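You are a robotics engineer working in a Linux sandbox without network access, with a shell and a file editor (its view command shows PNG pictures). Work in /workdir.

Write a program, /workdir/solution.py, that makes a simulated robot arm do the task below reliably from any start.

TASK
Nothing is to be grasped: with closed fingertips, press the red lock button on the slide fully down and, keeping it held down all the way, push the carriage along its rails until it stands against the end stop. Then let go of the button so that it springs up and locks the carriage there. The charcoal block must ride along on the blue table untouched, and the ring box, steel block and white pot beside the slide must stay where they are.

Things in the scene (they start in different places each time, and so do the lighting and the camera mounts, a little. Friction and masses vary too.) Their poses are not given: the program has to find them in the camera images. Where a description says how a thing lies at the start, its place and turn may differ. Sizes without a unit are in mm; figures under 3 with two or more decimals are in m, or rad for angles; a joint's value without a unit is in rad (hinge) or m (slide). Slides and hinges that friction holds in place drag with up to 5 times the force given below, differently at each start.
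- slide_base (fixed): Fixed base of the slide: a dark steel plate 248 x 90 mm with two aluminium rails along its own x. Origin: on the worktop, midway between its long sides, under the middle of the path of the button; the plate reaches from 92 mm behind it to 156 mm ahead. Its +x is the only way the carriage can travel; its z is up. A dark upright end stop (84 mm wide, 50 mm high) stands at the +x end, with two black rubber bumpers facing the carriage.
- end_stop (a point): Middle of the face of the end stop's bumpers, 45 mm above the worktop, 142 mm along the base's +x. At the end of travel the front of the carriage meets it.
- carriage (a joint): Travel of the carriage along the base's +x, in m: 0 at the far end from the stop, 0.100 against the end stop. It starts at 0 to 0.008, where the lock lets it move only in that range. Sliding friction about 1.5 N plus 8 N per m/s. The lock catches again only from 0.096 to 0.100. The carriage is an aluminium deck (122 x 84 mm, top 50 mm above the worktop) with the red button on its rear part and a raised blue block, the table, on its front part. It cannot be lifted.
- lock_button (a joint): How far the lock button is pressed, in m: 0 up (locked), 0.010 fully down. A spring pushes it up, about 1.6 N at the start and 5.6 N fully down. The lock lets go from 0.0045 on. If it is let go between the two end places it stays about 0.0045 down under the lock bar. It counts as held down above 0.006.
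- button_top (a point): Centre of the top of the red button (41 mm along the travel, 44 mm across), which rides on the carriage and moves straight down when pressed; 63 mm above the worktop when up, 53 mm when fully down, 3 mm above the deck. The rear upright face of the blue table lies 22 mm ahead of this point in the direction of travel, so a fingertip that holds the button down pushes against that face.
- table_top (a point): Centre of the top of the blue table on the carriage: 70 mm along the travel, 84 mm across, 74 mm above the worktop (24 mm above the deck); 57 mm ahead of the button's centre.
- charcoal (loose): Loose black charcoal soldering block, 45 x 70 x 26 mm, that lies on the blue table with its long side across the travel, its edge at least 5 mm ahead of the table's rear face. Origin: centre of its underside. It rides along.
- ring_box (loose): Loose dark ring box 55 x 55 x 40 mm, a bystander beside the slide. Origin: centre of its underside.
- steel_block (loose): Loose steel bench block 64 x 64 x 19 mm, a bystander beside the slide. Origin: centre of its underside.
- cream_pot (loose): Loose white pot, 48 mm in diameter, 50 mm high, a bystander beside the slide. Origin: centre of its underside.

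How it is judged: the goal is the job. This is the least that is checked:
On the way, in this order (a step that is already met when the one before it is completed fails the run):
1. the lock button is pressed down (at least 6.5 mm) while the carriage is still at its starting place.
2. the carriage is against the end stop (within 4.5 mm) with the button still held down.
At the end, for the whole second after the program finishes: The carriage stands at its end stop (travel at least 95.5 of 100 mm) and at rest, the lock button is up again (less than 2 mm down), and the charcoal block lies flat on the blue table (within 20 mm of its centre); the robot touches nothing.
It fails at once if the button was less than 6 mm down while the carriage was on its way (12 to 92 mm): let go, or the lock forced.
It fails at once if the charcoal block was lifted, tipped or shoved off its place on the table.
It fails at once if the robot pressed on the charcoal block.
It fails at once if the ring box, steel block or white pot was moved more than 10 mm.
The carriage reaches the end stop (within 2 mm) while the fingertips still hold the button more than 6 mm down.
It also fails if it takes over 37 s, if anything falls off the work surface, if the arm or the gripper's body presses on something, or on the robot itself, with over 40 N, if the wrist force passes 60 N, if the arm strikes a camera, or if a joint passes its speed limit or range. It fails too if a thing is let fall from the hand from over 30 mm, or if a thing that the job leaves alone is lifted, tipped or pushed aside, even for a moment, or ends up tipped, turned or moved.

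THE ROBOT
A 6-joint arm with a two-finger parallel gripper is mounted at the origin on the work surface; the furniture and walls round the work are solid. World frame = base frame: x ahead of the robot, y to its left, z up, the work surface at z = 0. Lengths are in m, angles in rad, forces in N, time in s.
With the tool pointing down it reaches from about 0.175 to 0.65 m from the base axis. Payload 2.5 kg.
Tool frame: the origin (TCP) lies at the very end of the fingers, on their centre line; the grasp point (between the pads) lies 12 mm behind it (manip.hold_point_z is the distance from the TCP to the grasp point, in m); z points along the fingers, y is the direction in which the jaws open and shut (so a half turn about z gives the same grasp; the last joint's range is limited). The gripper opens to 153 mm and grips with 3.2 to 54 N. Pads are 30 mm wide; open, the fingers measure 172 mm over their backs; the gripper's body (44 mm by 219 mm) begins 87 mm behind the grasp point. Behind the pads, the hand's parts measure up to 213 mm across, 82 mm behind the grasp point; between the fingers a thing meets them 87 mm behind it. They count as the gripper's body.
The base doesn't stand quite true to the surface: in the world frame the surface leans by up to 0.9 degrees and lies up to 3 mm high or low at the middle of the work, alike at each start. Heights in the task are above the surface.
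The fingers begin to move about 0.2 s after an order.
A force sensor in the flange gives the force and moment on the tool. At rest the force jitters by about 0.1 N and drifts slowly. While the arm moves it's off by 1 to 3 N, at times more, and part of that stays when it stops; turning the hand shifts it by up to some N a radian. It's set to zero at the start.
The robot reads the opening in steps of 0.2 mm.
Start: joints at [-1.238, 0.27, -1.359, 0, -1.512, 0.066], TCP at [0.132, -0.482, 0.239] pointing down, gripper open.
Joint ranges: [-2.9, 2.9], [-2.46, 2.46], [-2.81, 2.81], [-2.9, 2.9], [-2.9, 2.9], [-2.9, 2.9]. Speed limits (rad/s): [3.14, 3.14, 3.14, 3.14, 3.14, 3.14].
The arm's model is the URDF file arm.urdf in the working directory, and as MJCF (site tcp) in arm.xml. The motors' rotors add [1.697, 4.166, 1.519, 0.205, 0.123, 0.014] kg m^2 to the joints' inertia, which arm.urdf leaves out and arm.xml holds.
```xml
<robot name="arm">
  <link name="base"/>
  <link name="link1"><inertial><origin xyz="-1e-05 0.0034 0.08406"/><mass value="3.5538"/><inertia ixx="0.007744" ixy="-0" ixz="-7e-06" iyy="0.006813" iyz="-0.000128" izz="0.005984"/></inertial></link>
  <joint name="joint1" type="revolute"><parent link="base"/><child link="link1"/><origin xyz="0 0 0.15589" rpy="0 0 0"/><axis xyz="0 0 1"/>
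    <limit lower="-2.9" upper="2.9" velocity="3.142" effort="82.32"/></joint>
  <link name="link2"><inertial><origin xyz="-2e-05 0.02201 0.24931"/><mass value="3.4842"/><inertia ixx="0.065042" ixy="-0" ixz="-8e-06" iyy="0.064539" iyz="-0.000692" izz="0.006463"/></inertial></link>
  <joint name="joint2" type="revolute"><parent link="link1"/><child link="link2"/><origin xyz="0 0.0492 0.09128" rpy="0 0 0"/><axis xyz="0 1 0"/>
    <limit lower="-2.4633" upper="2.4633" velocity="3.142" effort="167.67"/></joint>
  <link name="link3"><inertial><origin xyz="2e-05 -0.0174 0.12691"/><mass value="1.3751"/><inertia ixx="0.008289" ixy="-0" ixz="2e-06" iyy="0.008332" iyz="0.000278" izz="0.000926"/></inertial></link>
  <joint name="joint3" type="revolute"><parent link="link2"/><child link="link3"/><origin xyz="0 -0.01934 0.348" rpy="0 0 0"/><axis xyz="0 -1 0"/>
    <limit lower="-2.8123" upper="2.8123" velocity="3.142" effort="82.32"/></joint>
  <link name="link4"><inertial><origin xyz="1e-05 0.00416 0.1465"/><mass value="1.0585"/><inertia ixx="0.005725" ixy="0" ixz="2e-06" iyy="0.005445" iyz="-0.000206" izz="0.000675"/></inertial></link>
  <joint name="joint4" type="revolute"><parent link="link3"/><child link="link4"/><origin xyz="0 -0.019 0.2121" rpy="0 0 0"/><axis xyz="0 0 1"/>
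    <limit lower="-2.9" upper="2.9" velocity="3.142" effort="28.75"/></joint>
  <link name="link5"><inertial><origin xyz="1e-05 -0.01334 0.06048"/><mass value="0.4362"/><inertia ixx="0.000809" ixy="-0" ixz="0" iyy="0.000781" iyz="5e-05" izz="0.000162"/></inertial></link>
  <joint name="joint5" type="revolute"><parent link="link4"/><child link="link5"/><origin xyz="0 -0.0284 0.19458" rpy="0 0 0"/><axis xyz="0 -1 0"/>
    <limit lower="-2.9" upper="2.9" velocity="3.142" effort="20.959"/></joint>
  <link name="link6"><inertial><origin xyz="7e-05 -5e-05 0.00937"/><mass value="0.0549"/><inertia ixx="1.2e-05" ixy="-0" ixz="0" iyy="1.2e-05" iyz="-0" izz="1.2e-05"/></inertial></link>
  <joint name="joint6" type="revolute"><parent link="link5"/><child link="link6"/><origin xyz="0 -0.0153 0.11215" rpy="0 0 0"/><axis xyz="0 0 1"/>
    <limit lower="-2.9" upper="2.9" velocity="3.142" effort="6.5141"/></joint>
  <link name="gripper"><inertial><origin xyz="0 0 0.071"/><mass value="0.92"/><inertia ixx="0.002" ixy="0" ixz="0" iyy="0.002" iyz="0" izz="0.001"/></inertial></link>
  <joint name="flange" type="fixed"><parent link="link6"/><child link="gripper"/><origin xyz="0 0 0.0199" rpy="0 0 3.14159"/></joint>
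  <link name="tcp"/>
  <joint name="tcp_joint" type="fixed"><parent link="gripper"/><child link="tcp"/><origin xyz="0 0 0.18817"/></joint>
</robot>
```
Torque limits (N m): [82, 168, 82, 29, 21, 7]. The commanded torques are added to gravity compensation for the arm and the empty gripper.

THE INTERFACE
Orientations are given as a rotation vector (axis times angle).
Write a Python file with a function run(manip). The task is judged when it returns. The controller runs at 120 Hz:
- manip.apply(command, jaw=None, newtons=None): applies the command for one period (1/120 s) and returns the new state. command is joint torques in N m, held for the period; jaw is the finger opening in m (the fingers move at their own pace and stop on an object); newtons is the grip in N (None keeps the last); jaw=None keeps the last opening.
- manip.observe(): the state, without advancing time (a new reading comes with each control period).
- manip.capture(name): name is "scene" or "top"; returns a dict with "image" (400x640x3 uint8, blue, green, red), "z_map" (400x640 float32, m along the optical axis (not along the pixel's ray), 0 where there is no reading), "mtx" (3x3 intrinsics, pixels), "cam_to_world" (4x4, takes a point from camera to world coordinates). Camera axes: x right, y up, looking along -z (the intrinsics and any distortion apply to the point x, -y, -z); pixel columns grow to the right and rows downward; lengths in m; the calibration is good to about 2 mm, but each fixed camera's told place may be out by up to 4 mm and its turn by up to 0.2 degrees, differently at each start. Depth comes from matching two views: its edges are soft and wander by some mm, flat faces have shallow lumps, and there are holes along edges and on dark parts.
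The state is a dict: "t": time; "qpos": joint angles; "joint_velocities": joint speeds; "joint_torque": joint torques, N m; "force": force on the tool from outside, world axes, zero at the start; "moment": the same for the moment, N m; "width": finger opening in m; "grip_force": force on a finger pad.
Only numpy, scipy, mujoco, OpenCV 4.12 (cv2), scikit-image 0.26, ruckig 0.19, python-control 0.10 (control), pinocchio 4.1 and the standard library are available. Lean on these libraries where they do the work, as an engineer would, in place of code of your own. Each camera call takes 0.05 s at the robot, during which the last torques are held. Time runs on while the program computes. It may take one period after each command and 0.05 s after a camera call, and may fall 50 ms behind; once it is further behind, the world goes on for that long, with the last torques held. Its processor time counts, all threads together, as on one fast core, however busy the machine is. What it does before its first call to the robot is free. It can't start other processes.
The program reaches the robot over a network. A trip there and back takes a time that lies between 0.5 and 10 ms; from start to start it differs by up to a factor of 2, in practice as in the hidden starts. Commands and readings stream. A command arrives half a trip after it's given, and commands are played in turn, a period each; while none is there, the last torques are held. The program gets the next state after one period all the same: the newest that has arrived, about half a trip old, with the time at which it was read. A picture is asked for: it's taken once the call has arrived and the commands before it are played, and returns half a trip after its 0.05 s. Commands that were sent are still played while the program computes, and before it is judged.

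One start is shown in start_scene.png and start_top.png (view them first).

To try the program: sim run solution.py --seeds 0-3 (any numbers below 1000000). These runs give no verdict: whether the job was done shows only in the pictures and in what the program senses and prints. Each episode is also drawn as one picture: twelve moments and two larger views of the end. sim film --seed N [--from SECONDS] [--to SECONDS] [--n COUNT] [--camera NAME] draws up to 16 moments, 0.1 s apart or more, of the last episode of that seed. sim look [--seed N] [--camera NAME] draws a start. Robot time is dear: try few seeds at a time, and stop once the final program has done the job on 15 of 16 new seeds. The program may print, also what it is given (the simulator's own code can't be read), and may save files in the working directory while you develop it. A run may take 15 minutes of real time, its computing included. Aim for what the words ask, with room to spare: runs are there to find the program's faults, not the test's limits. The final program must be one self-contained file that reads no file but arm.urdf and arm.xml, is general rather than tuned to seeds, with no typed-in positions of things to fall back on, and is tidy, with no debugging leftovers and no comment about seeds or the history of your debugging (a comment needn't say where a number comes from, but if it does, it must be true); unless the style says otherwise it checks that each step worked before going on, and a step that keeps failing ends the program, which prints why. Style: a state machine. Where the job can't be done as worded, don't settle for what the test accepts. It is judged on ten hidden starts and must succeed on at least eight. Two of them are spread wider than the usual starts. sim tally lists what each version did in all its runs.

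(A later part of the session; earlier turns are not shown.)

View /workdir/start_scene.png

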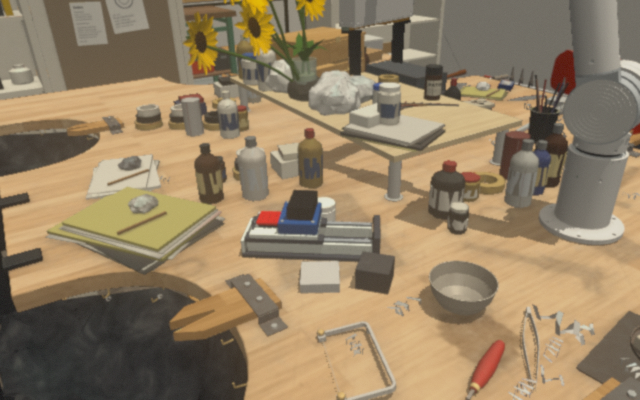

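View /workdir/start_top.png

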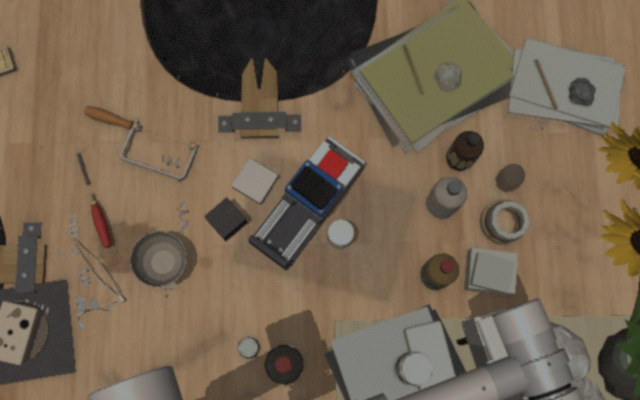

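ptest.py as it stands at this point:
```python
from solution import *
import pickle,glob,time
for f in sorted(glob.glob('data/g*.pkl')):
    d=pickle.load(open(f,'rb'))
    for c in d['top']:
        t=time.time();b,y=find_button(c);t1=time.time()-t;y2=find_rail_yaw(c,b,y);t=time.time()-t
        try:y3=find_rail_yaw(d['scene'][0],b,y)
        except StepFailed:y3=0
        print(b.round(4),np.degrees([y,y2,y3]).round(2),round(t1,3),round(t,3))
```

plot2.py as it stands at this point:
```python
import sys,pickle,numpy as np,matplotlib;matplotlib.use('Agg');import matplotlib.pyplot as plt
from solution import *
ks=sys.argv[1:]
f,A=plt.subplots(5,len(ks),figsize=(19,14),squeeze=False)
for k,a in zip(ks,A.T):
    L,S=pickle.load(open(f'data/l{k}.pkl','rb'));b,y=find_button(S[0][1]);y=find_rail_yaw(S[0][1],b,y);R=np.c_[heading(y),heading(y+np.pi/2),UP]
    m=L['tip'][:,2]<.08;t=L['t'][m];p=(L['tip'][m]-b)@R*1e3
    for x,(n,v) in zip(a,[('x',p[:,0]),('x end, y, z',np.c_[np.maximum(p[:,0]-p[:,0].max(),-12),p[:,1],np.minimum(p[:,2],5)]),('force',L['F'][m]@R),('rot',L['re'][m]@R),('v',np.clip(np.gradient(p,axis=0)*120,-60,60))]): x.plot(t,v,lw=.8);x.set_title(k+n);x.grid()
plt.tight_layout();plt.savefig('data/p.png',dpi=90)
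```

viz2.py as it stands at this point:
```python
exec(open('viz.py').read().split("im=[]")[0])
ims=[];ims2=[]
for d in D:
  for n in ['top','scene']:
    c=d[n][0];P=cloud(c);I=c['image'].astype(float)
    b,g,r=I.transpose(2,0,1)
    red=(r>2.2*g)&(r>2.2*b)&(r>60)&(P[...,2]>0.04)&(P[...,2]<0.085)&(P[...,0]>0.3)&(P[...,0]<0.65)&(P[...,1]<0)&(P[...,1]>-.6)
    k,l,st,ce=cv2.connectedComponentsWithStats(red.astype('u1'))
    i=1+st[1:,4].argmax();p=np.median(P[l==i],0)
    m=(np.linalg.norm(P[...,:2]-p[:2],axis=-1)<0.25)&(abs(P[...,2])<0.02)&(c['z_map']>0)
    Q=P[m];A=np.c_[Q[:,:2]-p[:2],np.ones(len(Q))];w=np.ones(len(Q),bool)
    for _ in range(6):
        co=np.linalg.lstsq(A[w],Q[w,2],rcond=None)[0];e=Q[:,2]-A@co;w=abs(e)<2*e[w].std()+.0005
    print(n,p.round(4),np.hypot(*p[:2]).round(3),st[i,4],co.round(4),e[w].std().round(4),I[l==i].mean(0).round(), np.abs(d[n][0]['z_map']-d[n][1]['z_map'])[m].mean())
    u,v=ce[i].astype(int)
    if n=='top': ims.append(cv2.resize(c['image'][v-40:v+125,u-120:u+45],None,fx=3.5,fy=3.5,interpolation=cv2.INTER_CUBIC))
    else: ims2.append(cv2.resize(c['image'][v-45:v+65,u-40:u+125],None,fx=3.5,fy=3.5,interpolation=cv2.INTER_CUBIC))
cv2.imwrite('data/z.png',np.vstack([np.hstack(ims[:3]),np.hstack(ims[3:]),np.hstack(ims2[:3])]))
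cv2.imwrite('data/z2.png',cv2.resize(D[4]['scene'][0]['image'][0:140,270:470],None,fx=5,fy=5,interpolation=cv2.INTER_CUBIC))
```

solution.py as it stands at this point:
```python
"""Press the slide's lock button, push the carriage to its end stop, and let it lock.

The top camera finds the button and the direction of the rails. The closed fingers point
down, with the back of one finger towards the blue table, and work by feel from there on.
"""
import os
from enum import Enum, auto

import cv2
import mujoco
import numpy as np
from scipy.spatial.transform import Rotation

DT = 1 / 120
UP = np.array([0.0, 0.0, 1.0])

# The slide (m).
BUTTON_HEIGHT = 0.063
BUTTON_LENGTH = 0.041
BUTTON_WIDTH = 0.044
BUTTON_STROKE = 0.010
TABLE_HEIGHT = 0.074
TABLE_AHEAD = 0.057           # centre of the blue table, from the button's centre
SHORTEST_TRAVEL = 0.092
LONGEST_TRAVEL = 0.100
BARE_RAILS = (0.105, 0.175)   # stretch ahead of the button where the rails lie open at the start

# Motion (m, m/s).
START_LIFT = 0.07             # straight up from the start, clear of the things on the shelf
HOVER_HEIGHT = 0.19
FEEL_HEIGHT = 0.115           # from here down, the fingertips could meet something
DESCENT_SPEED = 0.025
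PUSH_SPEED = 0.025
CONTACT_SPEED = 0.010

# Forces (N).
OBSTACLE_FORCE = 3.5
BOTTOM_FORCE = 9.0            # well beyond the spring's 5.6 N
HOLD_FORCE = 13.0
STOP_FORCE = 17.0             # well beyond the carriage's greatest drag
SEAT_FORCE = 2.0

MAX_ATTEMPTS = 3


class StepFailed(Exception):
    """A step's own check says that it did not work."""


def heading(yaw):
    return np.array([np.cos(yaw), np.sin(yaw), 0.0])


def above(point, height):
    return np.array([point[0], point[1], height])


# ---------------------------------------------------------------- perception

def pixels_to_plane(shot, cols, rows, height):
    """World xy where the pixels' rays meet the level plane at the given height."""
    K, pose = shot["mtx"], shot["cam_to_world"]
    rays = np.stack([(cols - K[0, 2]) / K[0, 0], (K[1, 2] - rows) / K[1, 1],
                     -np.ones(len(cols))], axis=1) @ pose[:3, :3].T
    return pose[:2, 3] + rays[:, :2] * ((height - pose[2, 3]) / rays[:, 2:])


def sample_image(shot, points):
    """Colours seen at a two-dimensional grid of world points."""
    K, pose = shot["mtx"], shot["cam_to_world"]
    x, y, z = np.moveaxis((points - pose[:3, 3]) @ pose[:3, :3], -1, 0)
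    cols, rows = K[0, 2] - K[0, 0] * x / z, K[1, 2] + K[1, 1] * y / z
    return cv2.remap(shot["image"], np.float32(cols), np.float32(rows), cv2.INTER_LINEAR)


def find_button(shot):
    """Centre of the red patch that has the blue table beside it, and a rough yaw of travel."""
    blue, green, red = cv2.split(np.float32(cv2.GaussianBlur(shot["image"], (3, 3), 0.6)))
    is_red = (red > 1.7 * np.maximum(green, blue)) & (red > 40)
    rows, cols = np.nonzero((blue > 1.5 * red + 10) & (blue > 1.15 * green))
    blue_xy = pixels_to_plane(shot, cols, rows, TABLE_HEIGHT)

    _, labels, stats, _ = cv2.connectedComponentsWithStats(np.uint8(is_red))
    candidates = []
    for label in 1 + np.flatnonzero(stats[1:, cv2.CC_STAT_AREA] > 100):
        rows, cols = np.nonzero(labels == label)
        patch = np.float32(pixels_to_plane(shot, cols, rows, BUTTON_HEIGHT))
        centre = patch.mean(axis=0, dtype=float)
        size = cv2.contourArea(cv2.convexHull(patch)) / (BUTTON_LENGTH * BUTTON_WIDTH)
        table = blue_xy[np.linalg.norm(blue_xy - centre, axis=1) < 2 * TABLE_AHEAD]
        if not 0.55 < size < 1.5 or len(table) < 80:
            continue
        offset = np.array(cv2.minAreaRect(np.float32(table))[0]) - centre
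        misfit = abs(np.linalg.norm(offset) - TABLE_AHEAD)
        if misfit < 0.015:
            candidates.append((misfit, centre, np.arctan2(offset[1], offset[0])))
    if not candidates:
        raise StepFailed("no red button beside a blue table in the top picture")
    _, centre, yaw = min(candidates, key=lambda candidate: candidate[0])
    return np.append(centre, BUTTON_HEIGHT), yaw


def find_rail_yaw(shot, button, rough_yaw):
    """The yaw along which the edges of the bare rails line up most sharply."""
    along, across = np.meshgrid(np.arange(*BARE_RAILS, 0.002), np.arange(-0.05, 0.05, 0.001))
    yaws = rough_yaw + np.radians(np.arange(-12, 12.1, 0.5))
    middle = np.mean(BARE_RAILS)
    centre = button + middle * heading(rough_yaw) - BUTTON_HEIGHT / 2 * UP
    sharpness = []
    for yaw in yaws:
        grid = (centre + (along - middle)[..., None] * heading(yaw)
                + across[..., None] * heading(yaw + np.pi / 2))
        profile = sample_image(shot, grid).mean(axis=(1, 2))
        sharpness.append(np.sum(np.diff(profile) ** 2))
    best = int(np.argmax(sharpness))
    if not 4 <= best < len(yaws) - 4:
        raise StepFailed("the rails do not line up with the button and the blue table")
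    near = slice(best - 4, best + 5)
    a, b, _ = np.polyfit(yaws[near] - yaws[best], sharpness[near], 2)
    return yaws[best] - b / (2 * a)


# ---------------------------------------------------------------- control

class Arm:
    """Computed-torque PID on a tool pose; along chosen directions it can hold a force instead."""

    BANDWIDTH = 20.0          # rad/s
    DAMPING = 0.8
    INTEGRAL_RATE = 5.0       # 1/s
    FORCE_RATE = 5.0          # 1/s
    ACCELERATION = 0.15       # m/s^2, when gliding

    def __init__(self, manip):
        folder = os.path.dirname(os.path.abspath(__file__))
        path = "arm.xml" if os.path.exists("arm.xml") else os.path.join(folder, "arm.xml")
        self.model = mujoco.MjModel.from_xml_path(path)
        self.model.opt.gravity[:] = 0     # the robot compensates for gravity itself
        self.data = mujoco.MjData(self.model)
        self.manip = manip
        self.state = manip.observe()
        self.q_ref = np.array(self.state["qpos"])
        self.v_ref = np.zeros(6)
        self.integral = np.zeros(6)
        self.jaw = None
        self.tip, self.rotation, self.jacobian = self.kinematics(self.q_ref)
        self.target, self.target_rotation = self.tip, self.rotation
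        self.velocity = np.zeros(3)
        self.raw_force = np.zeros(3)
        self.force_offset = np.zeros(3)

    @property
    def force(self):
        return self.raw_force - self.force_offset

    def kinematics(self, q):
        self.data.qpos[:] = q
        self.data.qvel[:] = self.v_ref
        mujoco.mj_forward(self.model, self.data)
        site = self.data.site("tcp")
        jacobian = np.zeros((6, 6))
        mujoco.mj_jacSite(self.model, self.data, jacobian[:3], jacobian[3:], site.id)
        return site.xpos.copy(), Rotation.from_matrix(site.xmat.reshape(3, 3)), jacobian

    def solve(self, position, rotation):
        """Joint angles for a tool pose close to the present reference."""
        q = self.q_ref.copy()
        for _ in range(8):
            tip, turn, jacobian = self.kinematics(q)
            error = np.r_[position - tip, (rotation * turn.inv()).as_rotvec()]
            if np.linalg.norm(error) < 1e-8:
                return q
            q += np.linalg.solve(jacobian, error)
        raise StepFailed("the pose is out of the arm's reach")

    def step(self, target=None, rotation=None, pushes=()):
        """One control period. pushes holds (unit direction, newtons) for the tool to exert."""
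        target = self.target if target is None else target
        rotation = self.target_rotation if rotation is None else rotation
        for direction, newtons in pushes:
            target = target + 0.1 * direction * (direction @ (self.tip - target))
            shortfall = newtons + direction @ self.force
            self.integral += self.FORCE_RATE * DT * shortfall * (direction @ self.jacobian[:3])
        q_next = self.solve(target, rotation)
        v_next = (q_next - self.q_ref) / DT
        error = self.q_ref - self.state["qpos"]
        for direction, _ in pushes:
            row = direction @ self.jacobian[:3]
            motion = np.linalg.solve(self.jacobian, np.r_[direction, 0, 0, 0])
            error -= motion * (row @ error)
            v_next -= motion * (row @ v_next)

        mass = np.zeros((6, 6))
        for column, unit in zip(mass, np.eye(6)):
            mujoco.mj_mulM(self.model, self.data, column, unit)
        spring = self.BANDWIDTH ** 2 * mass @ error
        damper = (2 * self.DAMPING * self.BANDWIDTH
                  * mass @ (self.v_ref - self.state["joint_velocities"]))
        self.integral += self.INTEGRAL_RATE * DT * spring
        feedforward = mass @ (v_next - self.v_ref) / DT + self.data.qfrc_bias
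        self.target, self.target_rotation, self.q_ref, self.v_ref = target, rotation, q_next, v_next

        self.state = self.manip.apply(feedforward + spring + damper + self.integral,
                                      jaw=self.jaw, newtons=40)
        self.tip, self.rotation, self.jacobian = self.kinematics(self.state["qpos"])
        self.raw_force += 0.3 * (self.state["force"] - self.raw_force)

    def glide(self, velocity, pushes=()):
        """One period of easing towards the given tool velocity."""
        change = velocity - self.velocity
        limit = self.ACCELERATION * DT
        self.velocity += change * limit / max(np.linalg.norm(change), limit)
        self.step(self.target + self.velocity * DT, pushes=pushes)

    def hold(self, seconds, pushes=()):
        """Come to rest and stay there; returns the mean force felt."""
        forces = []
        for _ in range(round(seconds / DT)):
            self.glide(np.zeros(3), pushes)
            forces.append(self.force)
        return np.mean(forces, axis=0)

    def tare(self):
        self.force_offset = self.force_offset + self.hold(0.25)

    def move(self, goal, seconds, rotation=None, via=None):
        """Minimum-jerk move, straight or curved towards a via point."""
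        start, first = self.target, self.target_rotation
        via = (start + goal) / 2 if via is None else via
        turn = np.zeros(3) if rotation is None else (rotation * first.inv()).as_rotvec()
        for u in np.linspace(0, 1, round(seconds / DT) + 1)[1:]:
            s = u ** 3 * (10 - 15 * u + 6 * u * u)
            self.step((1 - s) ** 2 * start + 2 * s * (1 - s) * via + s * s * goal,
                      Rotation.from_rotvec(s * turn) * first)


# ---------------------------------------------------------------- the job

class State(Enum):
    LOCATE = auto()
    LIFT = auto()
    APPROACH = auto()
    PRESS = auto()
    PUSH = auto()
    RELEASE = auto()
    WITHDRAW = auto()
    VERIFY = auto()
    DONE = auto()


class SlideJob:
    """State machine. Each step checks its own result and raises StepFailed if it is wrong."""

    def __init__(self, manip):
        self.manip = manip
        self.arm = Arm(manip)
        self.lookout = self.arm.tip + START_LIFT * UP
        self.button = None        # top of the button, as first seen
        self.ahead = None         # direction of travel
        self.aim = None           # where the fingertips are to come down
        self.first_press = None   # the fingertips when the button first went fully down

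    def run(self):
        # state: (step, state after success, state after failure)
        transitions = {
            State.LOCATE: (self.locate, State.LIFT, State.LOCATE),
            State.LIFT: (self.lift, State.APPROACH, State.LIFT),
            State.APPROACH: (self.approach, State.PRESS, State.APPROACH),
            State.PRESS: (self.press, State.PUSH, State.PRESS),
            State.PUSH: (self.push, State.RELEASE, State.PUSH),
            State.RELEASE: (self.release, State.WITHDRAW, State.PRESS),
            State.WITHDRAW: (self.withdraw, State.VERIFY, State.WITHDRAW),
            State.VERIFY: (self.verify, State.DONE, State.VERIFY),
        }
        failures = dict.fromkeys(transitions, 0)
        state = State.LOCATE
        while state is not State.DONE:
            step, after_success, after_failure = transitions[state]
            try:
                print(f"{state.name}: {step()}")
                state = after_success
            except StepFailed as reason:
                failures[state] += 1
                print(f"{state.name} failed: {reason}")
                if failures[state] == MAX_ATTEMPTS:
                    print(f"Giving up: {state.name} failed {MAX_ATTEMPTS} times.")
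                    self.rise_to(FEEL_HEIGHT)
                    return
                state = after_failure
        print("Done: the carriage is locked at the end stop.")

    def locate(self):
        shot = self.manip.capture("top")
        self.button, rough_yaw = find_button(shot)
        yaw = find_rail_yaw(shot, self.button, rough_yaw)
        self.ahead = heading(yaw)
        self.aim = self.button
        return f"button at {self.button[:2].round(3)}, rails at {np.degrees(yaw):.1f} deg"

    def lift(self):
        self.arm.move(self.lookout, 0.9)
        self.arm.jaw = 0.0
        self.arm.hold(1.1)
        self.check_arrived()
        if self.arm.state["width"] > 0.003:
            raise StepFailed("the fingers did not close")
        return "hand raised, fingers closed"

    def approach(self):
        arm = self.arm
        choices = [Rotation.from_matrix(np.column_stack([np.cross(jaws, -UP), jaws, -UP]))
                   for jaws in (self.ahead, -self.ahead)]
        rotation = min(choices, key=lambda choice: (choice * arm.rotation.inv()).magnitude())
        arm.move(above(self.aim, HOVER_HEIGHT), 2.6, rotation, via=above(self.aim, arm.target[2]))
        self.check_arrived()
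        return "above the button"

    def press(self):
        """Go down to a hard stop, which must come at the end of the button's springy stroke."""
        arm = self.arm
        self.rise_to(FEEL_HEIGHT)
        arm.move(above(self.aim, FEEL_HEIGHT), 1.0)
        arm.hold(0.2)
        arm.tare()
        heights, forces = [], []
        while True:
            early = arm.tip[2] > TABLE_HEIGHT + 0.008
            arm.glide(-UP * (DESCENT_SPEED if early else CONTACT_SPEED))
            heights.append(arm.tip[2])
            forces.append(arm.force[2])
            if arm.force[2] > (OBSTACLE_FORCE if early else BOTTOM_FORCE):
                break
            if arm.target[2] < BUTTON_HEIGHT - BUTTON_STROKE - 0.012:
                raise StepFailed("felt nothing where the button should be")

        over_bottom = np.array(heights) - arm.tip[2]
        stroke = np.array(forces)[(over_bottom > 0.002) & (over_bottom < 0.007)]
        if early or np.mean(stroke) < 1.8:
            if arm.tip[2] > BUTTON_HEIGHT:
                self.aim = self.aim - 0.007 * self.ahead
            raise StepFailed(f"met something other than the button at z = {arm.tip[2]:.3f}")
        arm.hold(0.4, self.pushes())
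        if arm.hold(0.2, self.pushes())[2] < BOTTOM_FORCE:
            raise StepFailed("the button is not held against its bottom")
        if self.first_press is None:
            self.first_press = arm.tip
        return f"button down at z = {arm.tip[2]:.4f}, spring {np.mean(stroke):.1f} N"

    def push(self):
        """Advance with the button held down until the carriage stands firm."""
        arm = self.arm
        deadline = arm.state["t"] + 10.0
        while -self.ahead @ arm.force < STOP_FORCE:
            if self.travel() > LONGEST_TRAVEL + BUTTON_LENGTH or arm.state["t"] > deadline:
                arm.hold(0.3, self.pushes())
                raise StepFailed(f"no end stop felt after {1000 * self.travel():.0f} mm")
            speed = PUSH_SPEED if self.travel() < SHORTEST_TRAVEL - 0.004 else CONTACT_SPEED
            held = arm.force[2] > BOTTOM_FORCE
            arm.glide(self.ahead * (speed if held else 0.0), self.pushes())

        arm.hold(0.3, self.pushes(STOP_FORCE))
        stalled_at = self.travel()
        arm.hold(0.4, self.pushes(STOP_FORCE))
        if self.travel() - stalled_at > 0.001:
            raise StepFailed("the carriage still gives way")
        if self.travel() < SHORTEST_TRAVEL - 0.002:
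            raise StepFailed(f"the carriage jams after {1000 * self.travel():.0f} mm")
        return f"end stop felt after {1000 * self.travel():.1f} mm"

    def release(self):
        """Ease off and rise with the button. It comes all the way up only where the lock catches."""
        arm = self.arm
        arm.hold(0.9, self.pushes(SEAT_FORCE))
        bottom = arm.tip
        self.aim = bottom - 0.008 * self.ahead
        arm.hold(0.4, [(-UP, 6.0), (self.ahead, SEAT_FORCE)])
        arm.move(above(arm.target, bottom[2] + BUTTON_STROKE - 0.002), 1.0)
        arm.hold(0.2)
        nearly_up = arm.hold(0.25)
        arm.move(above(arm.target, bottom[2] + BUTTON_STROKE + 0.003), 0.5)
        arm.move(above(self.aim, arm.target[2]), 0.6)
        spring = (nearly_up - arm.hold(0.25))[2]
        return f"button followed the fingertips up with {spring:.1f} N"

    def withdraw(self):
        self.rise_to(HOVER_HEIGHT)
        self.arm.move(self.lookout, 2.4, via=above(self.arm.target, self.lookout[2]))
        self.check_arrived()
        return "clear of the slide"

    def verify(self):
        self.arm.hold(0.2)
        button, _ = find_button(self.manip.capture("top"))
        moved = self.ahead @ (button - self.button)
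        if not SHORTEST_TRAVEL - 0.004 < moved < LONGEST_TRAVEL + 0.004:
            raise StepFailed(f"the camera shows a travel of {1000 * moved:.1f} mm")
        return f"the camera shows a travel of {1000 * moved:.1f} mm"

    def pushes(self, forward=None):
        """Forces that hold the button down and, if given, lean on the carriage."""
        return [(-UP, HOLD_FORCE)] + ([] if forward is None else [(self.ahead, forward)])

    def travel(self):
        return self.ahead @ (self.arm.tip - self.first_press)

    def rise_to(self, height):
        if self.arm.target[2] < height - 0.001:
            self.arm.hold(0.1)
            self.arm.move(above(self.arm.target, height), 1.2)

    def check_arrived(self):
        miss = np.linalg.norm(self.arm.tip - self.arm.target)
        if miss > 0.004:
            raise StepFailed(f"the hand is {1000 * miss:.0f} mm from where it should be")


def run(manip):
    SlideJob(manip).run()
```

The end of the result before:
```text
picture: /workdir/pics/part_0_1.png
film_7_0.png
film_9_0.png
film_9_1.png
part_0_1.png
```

```bash
cd /workdir; python3 - <<'E'
s=open('solution.py').read()
def rep(a,b):
    global s
    assert s.count(a)==1,a
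    s=s.replace(a,b)
rep('''SHORTEST_TRAVEL = 0.092
''','''CHARCOAL_HEIGHT = 0.100
SHORTEST_TRAVEL = 0.092
''')
rep('''OBSTACLE_FORCE = 3.5
''','''OBSTACLE_FORCE = 3.5
MID_STROKE_FORCE = 1.8        # least that counts as the spring, which gives 3.6 N half way down
NEARLY_UP_FORCE = 0.9         # likewise 2 mm down, where it gives 2.4 N
''')
rep('''SEAT_FORCE = 2.0
''','''SEAT_FORCE = 2.0              # keeps the carriage at the stop as the hand eases off
''')
rep('''    return yaws[best] - b / (2 * a)
''','''    return yaws[best] - b / (2 * a)


def charcoal_on_table(shot, button, ahead):
    """Whether the middle of the blue table is covered by something black."""
    along, across = np.meshgrid(np.linspace(-0.008, 0.008, 9), np.linspace(-0.016, 0.016, 17))
    patch = along[..., None] * ahead + across[..., None] * np.cross(UP, ahead)
    middle = sample_image(shot, patch + above(button + TABLE_AHEAD * ahead, CHARCOAL_HEIGHT))
    button_brightness = np.median(sample_image(shot, patch + button).max(axis=2))
    return np.mean(middle.max(axis=2) < 0.5 * button_brightness) > 0.9
''')
rep('''        self.button = None   ''','''        self.lookout_rotation = self.arm.rotation
        self.button = None   ''')
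rep("# where the fingertips are to come down","# from where the fingertips feel their way down")
rep("        self.aim = self.button\n","        self.aim = above(self.button, FEEL_HEIGHT)\n")
rep('''        self.arm.jaw = 0.0
        self.arm.hold(1.1)
        self.check_arrived()
        if self.arm.state["width"] > 0.003:
            raise StepFailed("the fingers did not close")
        return "hand raised, fingers closed"

    def approach(self):
        arm = self.arm
''','''        self.check_arrived()
        return "hand raised"

    def approach(self):
        """Close the fingers and bring them over the button, turning the last joint least."""
        arm = self.arm
        arm.jaw = 0.0
        swing = np.arctan2(self.aim[1], self.aim[0]) - np.arctan2(arm.tip[1], arm.tip[0])
        swung = Rotation.from_rotvec(swing * UP) * arm.rotation
''')
rep("(choice * arm.rotation.inv())","(choice * swung.inv())")
rep("HOVER_HEIGHT), 2.6,","HOVER_HEIGHT), 2.3,")
rep('''        return "above the button"
''','''        if arm.state["width"] > 0.003:
            raise StepFailed("the fingers did not close")
        return "closed fingers above the button"
''')
rep('''        self.rise_to(FEEL_HEIGHT)
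        arm.move(above(self.aim, FEEL_HEIGHT), 1.0)
        arm.hold(0.2)
''','''        self.rise_to(self.aim[2])
        if np.linalg.norm(self.aim - arm.target) > 0.001:
            arm.move(self.aim, 1.0)
            arm.hold(0.2)
''')
rep("if early or np.mean(stroke) < 1.8:","if early or stroke.size == 0 or stroke.mean() < MID_STROKE_FORCE:")
rep("{np.mean(stroke):.1f}","{stroke.mean():.1f}")
rep('''        arm.hold(0.9, self.pushes(SEAT_FORCE))
        bottom = arm.tip
        self.aim = bottom - 0.008 * self.ahead
        arm.hold(0.4, [(-UP, 6.0), (self.ahead, SEAT_FORCE)])
        arm.move(above(arm.target, bottom[2] + BUTTON_STROKE - 0.002), 1.0)
        arm.hold(0.2)
        nearly_up = arm.hold(0.25)
        arm.move(above(arm.target, bottom[2] + BUTTON_STROKE + 0.003), 0.5)
        arm.move(above(self.aim, arm.target[2]), 0.6)
        spring = (nearly_up - arm.hold(0.25))[2]
''','''        arm.hold(0.7, self.pushes(SEAT_FORCE))
        top = arm.tip + BUTTON_STROKE * UP
        arm.hold(0.4, self.pushes(SEAT_FORCE, down=HOLD_FORCE / 2))
        arm.move(top - 0.002 * UP, 0.9)
        arm.hold(0.1)
        nearly_up = arm.hold(0.25)
        arm.move(top + 0.004 * UP, 0.5)
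        self.aim = arm.target - 0.008 * self.ahead
        arm.move(self.aim, 0.6)
        spring = (nearly_up - arm.hold(0.25))[2]
        if spring < NEARLY_UP_FORCE:
            raise StepFailed(f"the button did not follow the fingertips up ({spring:.1f} N)")
''')
rep('''        self.arm.move(self.lookout, 2.4, via=above(self.arm.target, self.lookout[2]))
''','''        self.arm.move(self.lookout, 2.3, self.lookout_rotation,
                      via=above(self.arm.target, self.lookout[2]))
''')
rep('''        button, _ = find_button(self.manip.capture("top"))
''','''        shot = self.manip.capture("top")
        button, _ = find_button(shot)
''')
rep('''        return f"the camera shows a travel of {1000 * moved:.1f} mm"

    def pushes(self, forward=None):
        """Forces that hold the button down and, if given, lean on the carriage."""
        return [(-UP, HOLD_FORCE)] + ([] if forward is None else [(self.ahead, forward)])
''','''        if not charcoal_on_table(shot, button, self.ahead):
            raise StepFailed("the charcoal block is not on the middle of the blue table")
        return f"the camera shows a travel of {1000 * moved:.1f} mm, charcoal on the table"

    def pushes(self, forward=None, down=HOLD_FORCE):
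        """Forces that hold the button down, let the rails steer and, if given, lean forward."""
        pushes = [(-UP, down), (np.cross(UP, self.ahead), 0.0)]
        return pushes if forward is None else pushes + [(self.ahead, forward)]
''')
rep('''"""Ease off and rise with the button. It comes all the way up only where the lock catches."""''','''"""Ease off and rise with the button, which comes fully up only where the lock catches."""''')
open('solution.py','w').write(s)
E
cat solution.py dev_log.py > dev.py && sim run dev.py --seeds 2-5 | tee out.txt; python3 plot2.py $(awk '/ log /{print $2}' out.txt)
cat > ba.py <<'E'
import sys,pickle
from solution import *
rows=[]
for k in sys.argv[1:]:
    L,S=pickle.load(open(f'data/l{k}.pkl','rb'));b,y=find_button(S[0][1]);y=find_rail_yaw(S[0][1],b,y);d=heading(y);n=heading(y+np.pi/2)
    b2,_=find_button(S[-1][1]);print(k,((b2-b)@d*1e3).round(1),((b2-b)@n*1e3).round(1),abs(L['q']).max(0).round(2),np.diff(L['t']).max().round(3))
    a,c=np.meshgrid(np.arange(-.06,.23,.0005),np.arange(-.06,.06,.0005));g=a[...,None]*d+c[...,None]*n
    i0=sample_image(S[0][1],g+above(b,.1));i1=sample_image(S[-1][1],g+above(b,.1));i2=sample_image(S[-1][1],g+above(b2,.1))
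    rows.append(np.hstack([i0,i1,cv2.absdiff(i0,i2)[:,:380]]))
cv2.imwrite('data/z.png',cv2.convertScaleAbs(np.vstack(rows),alpha=1.6))
E
python3 ba.py 16109 16336 $(awk '/ log /{print $2}' out.txt)
```

View /workdir/data/p.png

View /workdir/data/z.png

```text
seed 2: ran (25.12 s)
  peaks (forces smoothed over 0.04 s; joint_speed as a share of its limit): {'wrist_N': 21.75, 'joint_speed': 0.39}
  printed:
    LOCATE: button at [ 0.512 -0.329], rails at 126.5 deg
    LIFT: hand raised
    APPROACH: closed fingers above the button
    PRESS: button down at z = 0.0508, spring 3.1 N
    PUSH: end stop felt after 109.1 mm
    RELEASE: button followed the fingertips up with 2.4 N
    WITHDRAW: clear of the slide
    VERIFY: the camera shows a travel of 95.6 mm, charcoal on the table
    Done: the carriage is locked at the end stop.
    log 14764
seed 3: ran (25.78 s)
  peaks (forces smoothed over 0.04 s; joint_speed as a share of its limit): {'wrist_N': 20.64, 'joint_speed': 0.47}
  printed:
    LOCATE: button at [ 0.514 -0.337], rails at 144.9 deg
    LIFT: hand raised
    APPROACH: closed fingers above the button
    PRESS: button down at z = 0.0508, spring 3.3 N
    PUSH: end stop felt after 113.8 mm
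    RELEASE: button followed the fingertips up with 2.1 N
    WITHDRAW: clear of the slide
    VERIFY: the camera shows a travel of 99.8 mm, charcoal on the table
    Done: the carriage is locked at the end stop.
    log 16317
seed 4: ran (24.75 s)
  peaks (forces smoothed over 0.04 s; joint_speed as a share of its limit): {'wrist_N': 21.98, 'joint_speed': 0.39}
  printed:
    LOCATE: button at [ 0.515 -0.329], rails at 125.9 deg
    LIFT: hand raised
    APPROACH: closed fingers above the button
    PRESS: button down at z = 0.0509, spring 3.6 N
    PUSH: end stop felt after 103.6 mm
    RELEASE: button followed the fingertips up with 2.3 N
    WITHDRAW: clear of the slide
    VERIFY: the camera shows a travel of 95.3 mm, charcoal on the table
    Done: the carriage is locked at the end stop.
    log 16517
seed 5: ran (25.47 s)
  peaks (forces smoothed over 0.04 s; joint_speed as a share of its limit): {'wrist_N': 22.21, 'joint_speed': 0.4}
  printed:
    LOCATE: button at [ 0.538 -0.259], rails at 133.7 deg
    LIFT: hand raised
    APPROACH: closed fingers above the button
    PRESS: button down at z = 0.0513, spring 3.6 N
    PUSH: end stop felt after 111.3 mm
    RELEASE: button followed the fingertips up with 2.3 N
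    WITHDRAW: clear of the slide
    VERIFY: the camera shows a travel of 100.0 mm, charcoal on the table
    Done: the carriage is locked at the end stop.
    log 13869
seed 2 drawn, picture: /workdir/pics/film_13_2.png
seed 3 drawn, picture: /workdir/pics/film_13_3.png
seed 4 drawn, picture: /workdir/pics/film_13_4.png
seed 5 drawn, picture: /workdir/pics/film_13_5.png
4 run
16109 94.0 -0.2 [1.24 0.76 1.56 0.   1.69 2.07] 0.008
16336 97.6 -0.1 [1.24 0.59 1.79 0.   1.69 1.43] 0.008
14764 95.6 0.1 [1.24 0.71 1.63 0.01 1.69 1.16] 0.008
16317 99.8 0.1 [1.24 0.72 1.66 0.   1.69 1.5 ] 0.008
16517 95.3 0.0 [1.24 0.71 1.6  0.   1.69 1.15] 0.008
13869 100.0 0.0 [1.24 0.67 1.68 0.01 1.69 1.17] 0.008
```

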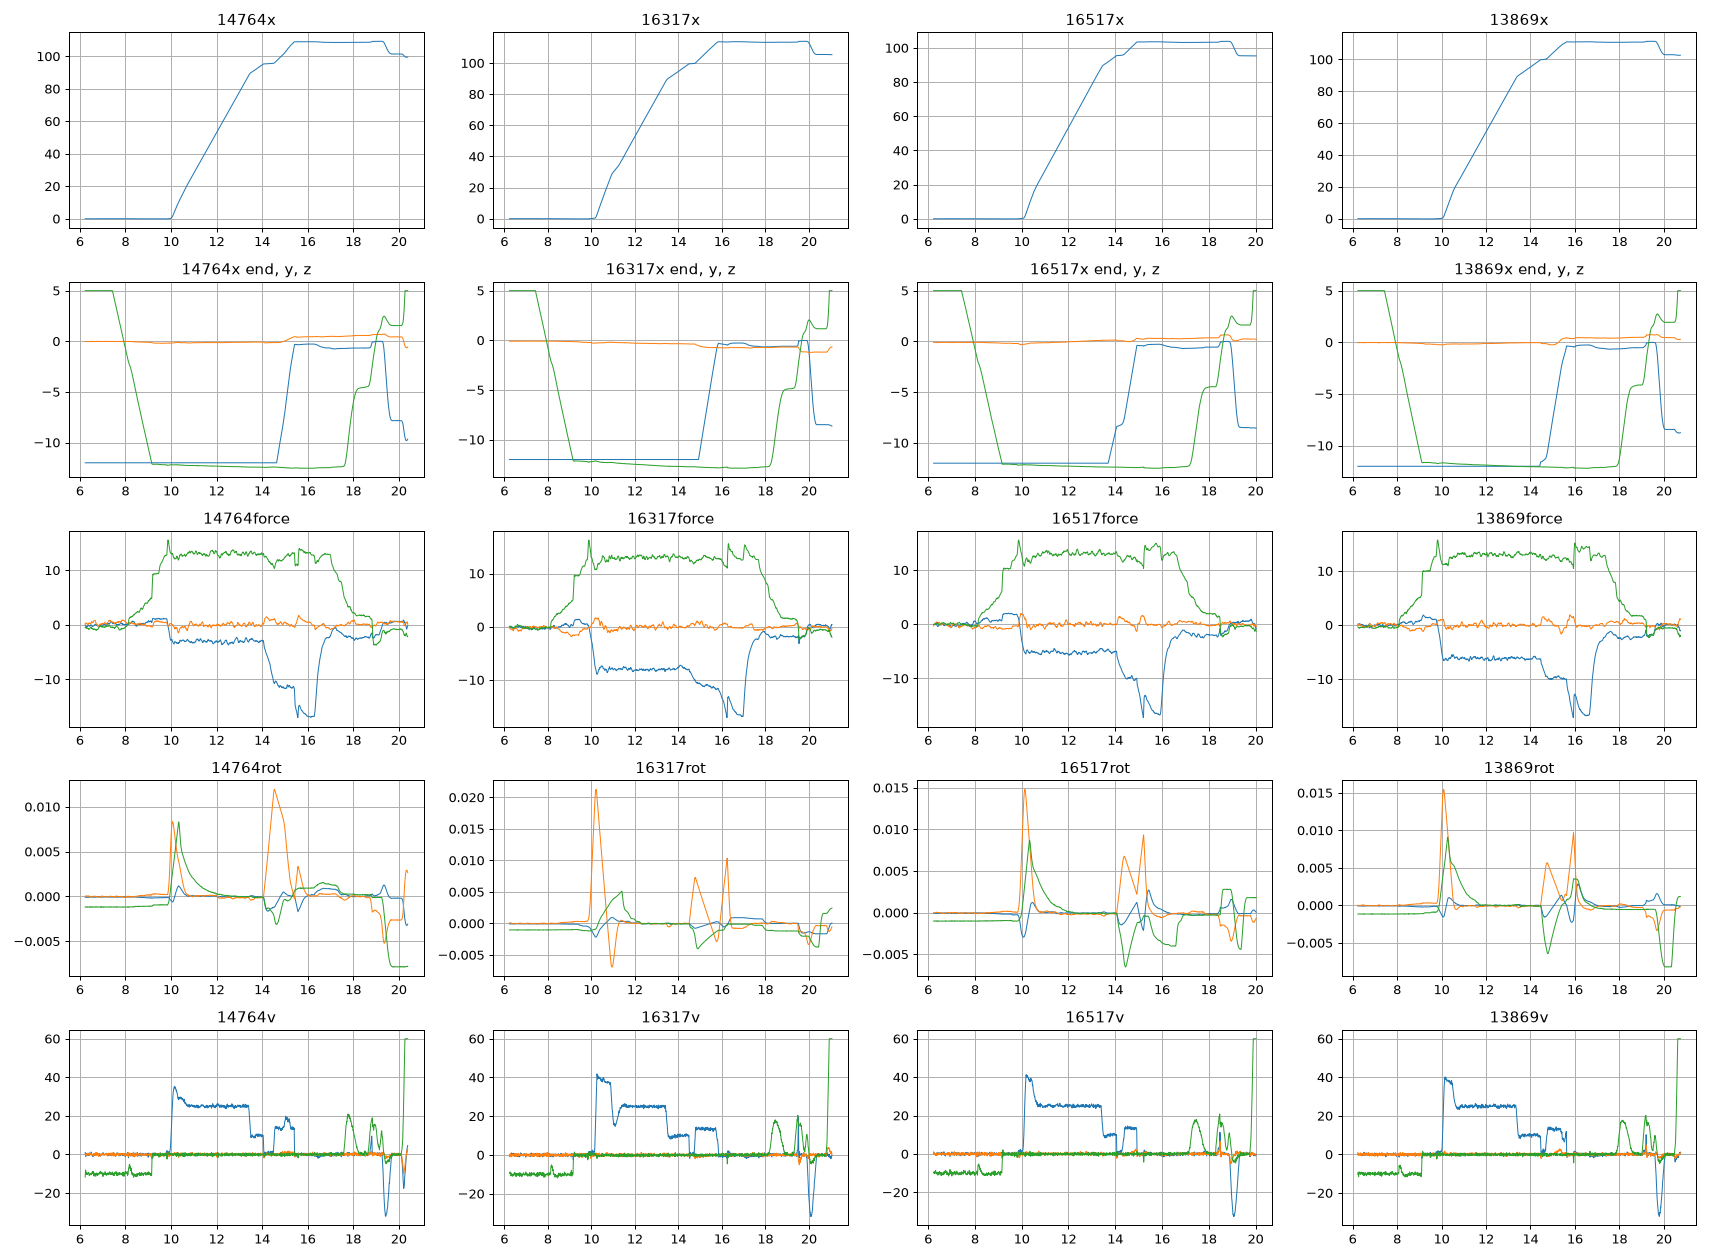

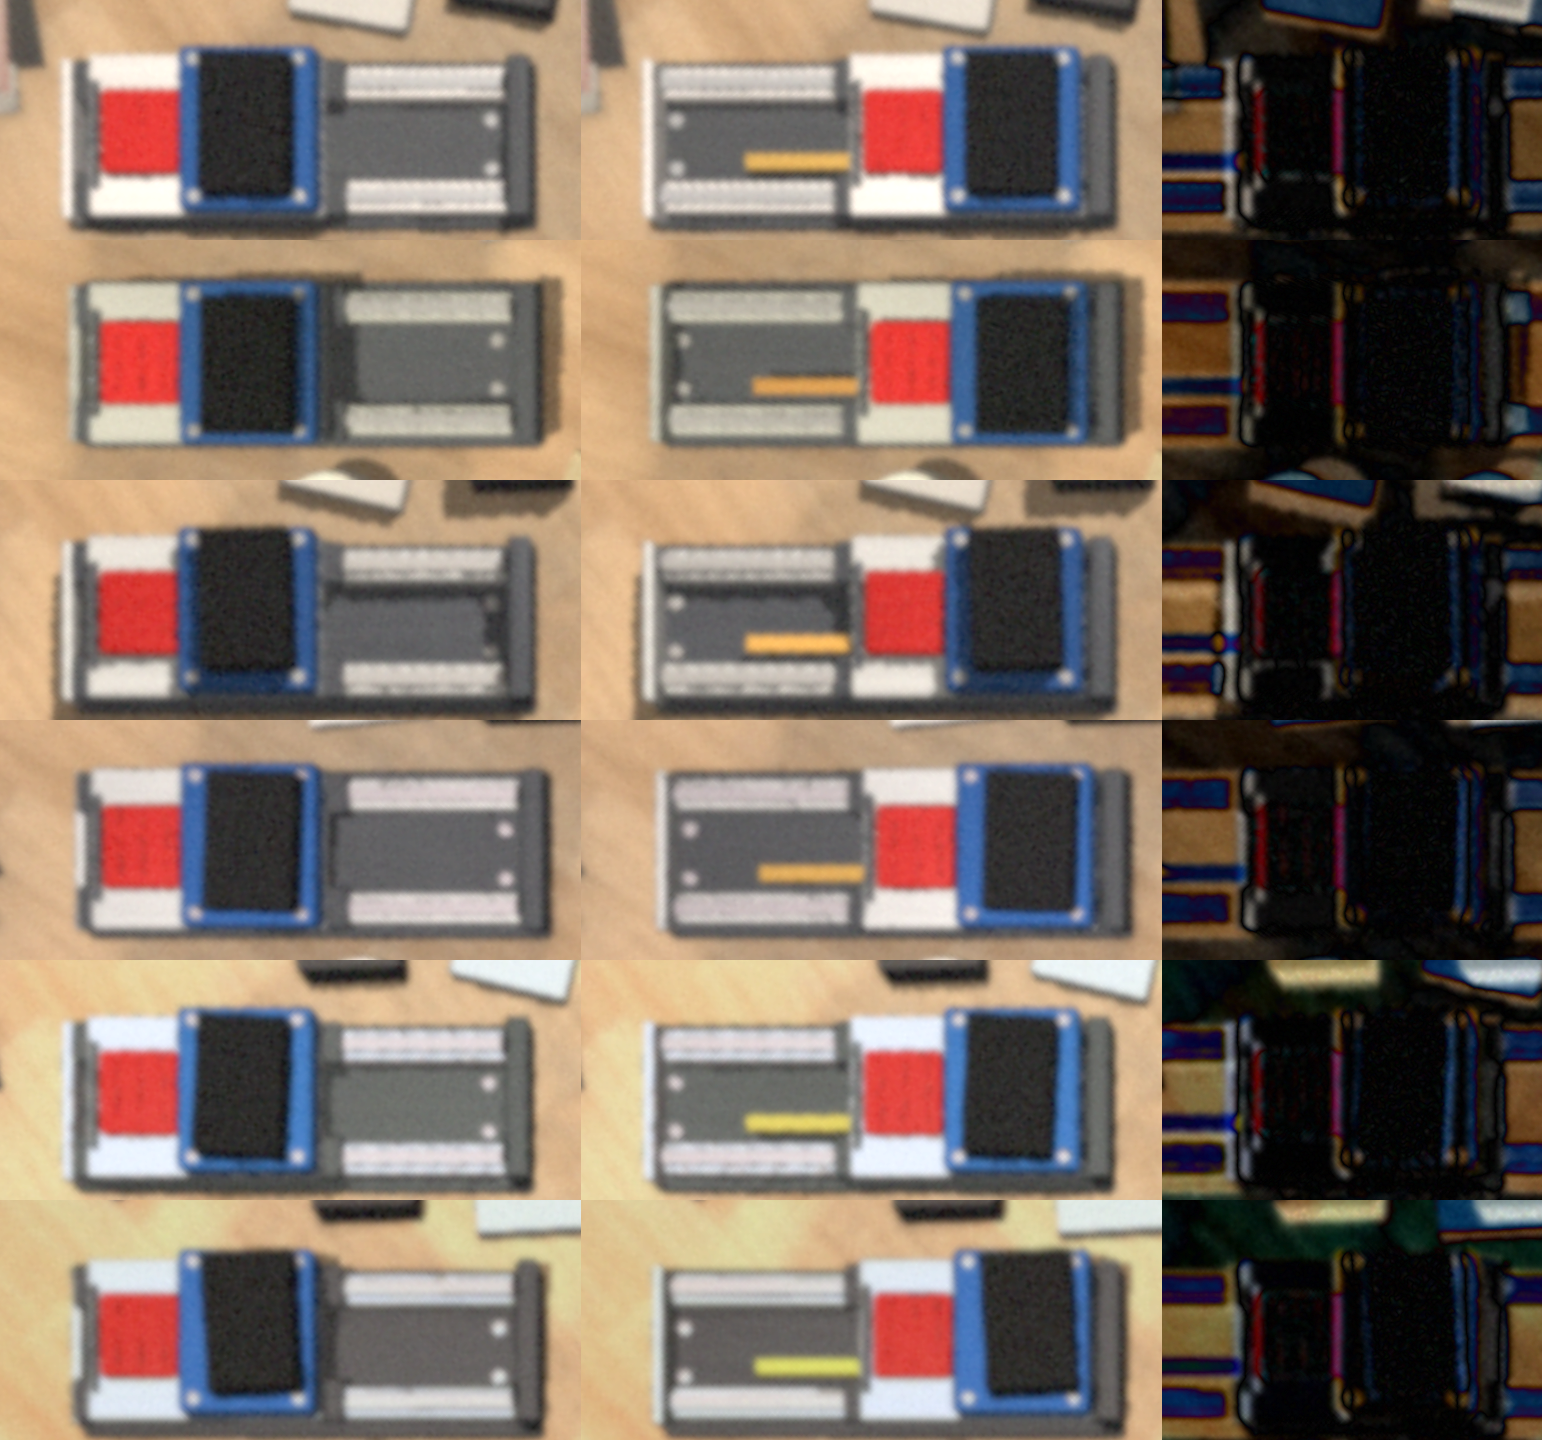

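```bash
cd /workdir; cat > stress.py <<'E'
from solution import *
import pickle,glob
rng=np.random.default_rng(0);E=[];bad=0
for f in sorted(glob.glob('data/g*.pkl')):
    c=pickle.load(open(f,'rb'))['top'][0];b0,y=find_button(c);y0=find_rail_yaw(c,b0,y)
    for i in range(50):
        g=np.exp(rng.uniform(np.log(.45),np.log(2)))*rng.uniform(.8,1.2,3)
        c2=dict(c,image=np.clip(c['image']*g+rng.normal(0,3,c['image'].shape),0,255).astype('u1'))
        try:b,y=find_button(c2);y=find_rail_yaw(c2,b,y);E.append([np.linalg.norm(b-b0)*1e3,abs(np.degrees(y-y0))])
        except StepFailed as e: bad+=1;print(f,g.round(2),e)
print(bad,np.max(E,0))
class Fake:
    def __init__(s): s.s=dict(t=0,qpos=np.array([-1.238,.27,-1.359,0,-1.512,.066]),joint_velocities=np.zeros(6),force=np.zeros(3),width=0);s.v=0;s.q=0
    def observe(s):return s.s
    def apply(s,c,**k): s.s=dict(s.s,qpos=s.arm.q_ref.copy(),joint_velocities=s.arm.v_ref);s.v=np.maximum(s.v,abs(s.arm.v_ref));s.q=np.maximum(s.q,abs(s.arm.q_ref));return s.s
for p,y in [((.56,-.39),110),((.58,-.2),180),((.42,-.25),95),((.6,-.34),150),((.45,-.1),170)]:
    m=Fake();j=SlideJob(m);m.arm=j.arm;j.ahead=heading(np.radians(y));j.aim=np.r_[p,FEEL_HEIGHT]
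    j.lift();j.approach();j.arm.move(above(j.aim+.11*j.ahead,.06),3);j.withdraw();print(p,np.hypot(*p).round(3),m.v.round(2),m.q.round(2))
E
python3 stress.py
```

```text
data/g2012.pkl [0.66 0.9  0.96] no red button beside a blue table in the top picture
data/g2012.pkl [0.5  0.6  0.72] no red button beside a blue table in the top picture
data/g23963.pkl [0.63 0.77 0.9 ] no red button beside a blue table in the top picture
data/g23963.pkl [1.29 1.86 1.41] no red button beside a blue table in the top picture
data/g23963.pkl [0.52 0.62 0.67] no red button beside a blue table in the top picture
data/g24771.pkl [0.48 0.57 0.66] no red button beside a blue table in the top picture
data/g24771.pkl [0.83 1.22 0.94] no red button beside a blue table in the top picture
data/g28262.pkl [1.27 1.81 1.83] no red button beside a blue table in the top picture
data/g28778.pkl [2.3  1.63 1.55] no red button beside a blue table in the top picture
data/g28778.pkl [1.02 1.46 1.14] no red button beside a blue table in the top picture
data/g28778.pkl [0.57 0.39 0.39] no red button beside a blue table in the top picture
data/g28778.pkl [1.63 1.43 1.13] no red button beside a blue table in the top picture
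data/g28778.pkl [1.33 1.88 1.35] no red button beside a blue table in the top picture
data/g28778.pkl [0.98 1.4  0.98] no red button beside a blue table in the top picture
14 [0.77854202 0.10593864]
(0.56, -0.39) 0.682 [0.88 0.81 0.99 0.   0.44 1.01] [1.24 0.93 1.36 0.   1.8  0.91]
(0.58, -0.2) 0.614 [1.11 0.62 0.59 0.   0.47 1.28] [1.24 0.63 1.6  0.   1.69 1.29]
(0.42, -0.25) 0.489 [1.11 0.48 0.57 0.   0.51 0.71] [1.24 0.28 1.86 0.   1.69 0.56]
(0.6, -0.34) 0.69 [0.88 0.9  1.13 0.   0.45 1.52] [1.24 0.98 1.36 0.   1.82 1.52]
(0.45, -0.1) 0.461 [1.26 0.71 0.78 0.   0.56 1.6 ] [1.24 0.28 2.12 0.   1.69 1.61]
```

```bash
cd /workdir; python3 - <<'E'
s=open('solution.py').read()
a=s.index('    blue, green, red = cv2.split');b=s.index('    blue_xy =')
s=s[:a]+'''    image = cv2.GaussianBlur(np.float32(shot["image"]), (3, 3), 0.6)
    white = np.percentile(image[::4, ::4], 99, axis=(0, 1))
    blue, green, red = cv2.split(image / np.float32(white))
    is_red = (red > 1.7 * np.maximum(green, blue)) & (red > 0.25)
    rows, cols = np.nonzero((blue > 1.5 * red + 0.08) & (blue > 1.15 * green))
'''+s[b:]
open('solution.py','w').write(s)
E
python3 stress.py | head -20; python3 ptest.py
```

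```text
0 [0.74810384 0.08714117]
(0.56, -0.39) 0.682 [0.88 0.81 0.99 0.   0.44 1.01] [1.24 0.93 1.36 0.   1.8  0.91]
(0.58, -0.2) 0.614 [1.11 0.62 0.59 0.   0.47 1.28] [1.24 0.63 1.6  0.   1.69 1.29]
(0.42, -0.25) 0.489 [1.11 0.48 0.57 0.   0.51 0.71] [1.24 0.28 1.86 0.   1.69 0.56]
(0.6, -0.34) 0.69 [0.88 0.9  1.13 0.   0.45 1.52] [1.24 0.98 1.36 0.   1.82 1.52]
(0.45, -0.1) 0.461 [1.26 0.71 0.78 0.   0.56 1.6 ] [1.24 0.28 2.12 0.   1.69 1.61]
[ 0.5102 -0.3633  0.063 ] [125.01 123.76 124.02] 0.011 0.018
[ 0.5102 -0.3633  0.063 ] [124.95 123.75 124.01] 0.01 0.017
[ 0.4751 -0.308   0.063 ] [158.77 158.49 158.23] 0.01 0.017
[ 0.4751 -0.3079  0.063 ] [158.83 158.51 158.23] 0.009 0.016
[ 0.5119 -0.329   0.063 ] [128.74 126.56 127.07] 0.007 0.015
[ 0.5118 -0.3289  0.063 ] [128.83 126.54 127.07] 0.006 0.013
[ 0.514  -0.3368  0.063 ] [146.29 144.93 144.3 ] 0.009 0.016
[ 0.514  -0.3368  0.063 ] [146.42 144.93 144.3 ] 0.009 0.016
[ 0.5151 -0.3293  0.063 ] [127.24 125.93 126.24] 0.008 0.015
[ 0.515  -0.3292  0.063 ] [127.16 125.97 126.25] 0.006 0.013
[ 0.5374 -0.2593  0.063 ] [135.34 133.7  133.86] 0.007 0.015
[ 0.5373 -0.2594  0.063 ] [135.16 133.67 133.85] 0.009 0.016
```

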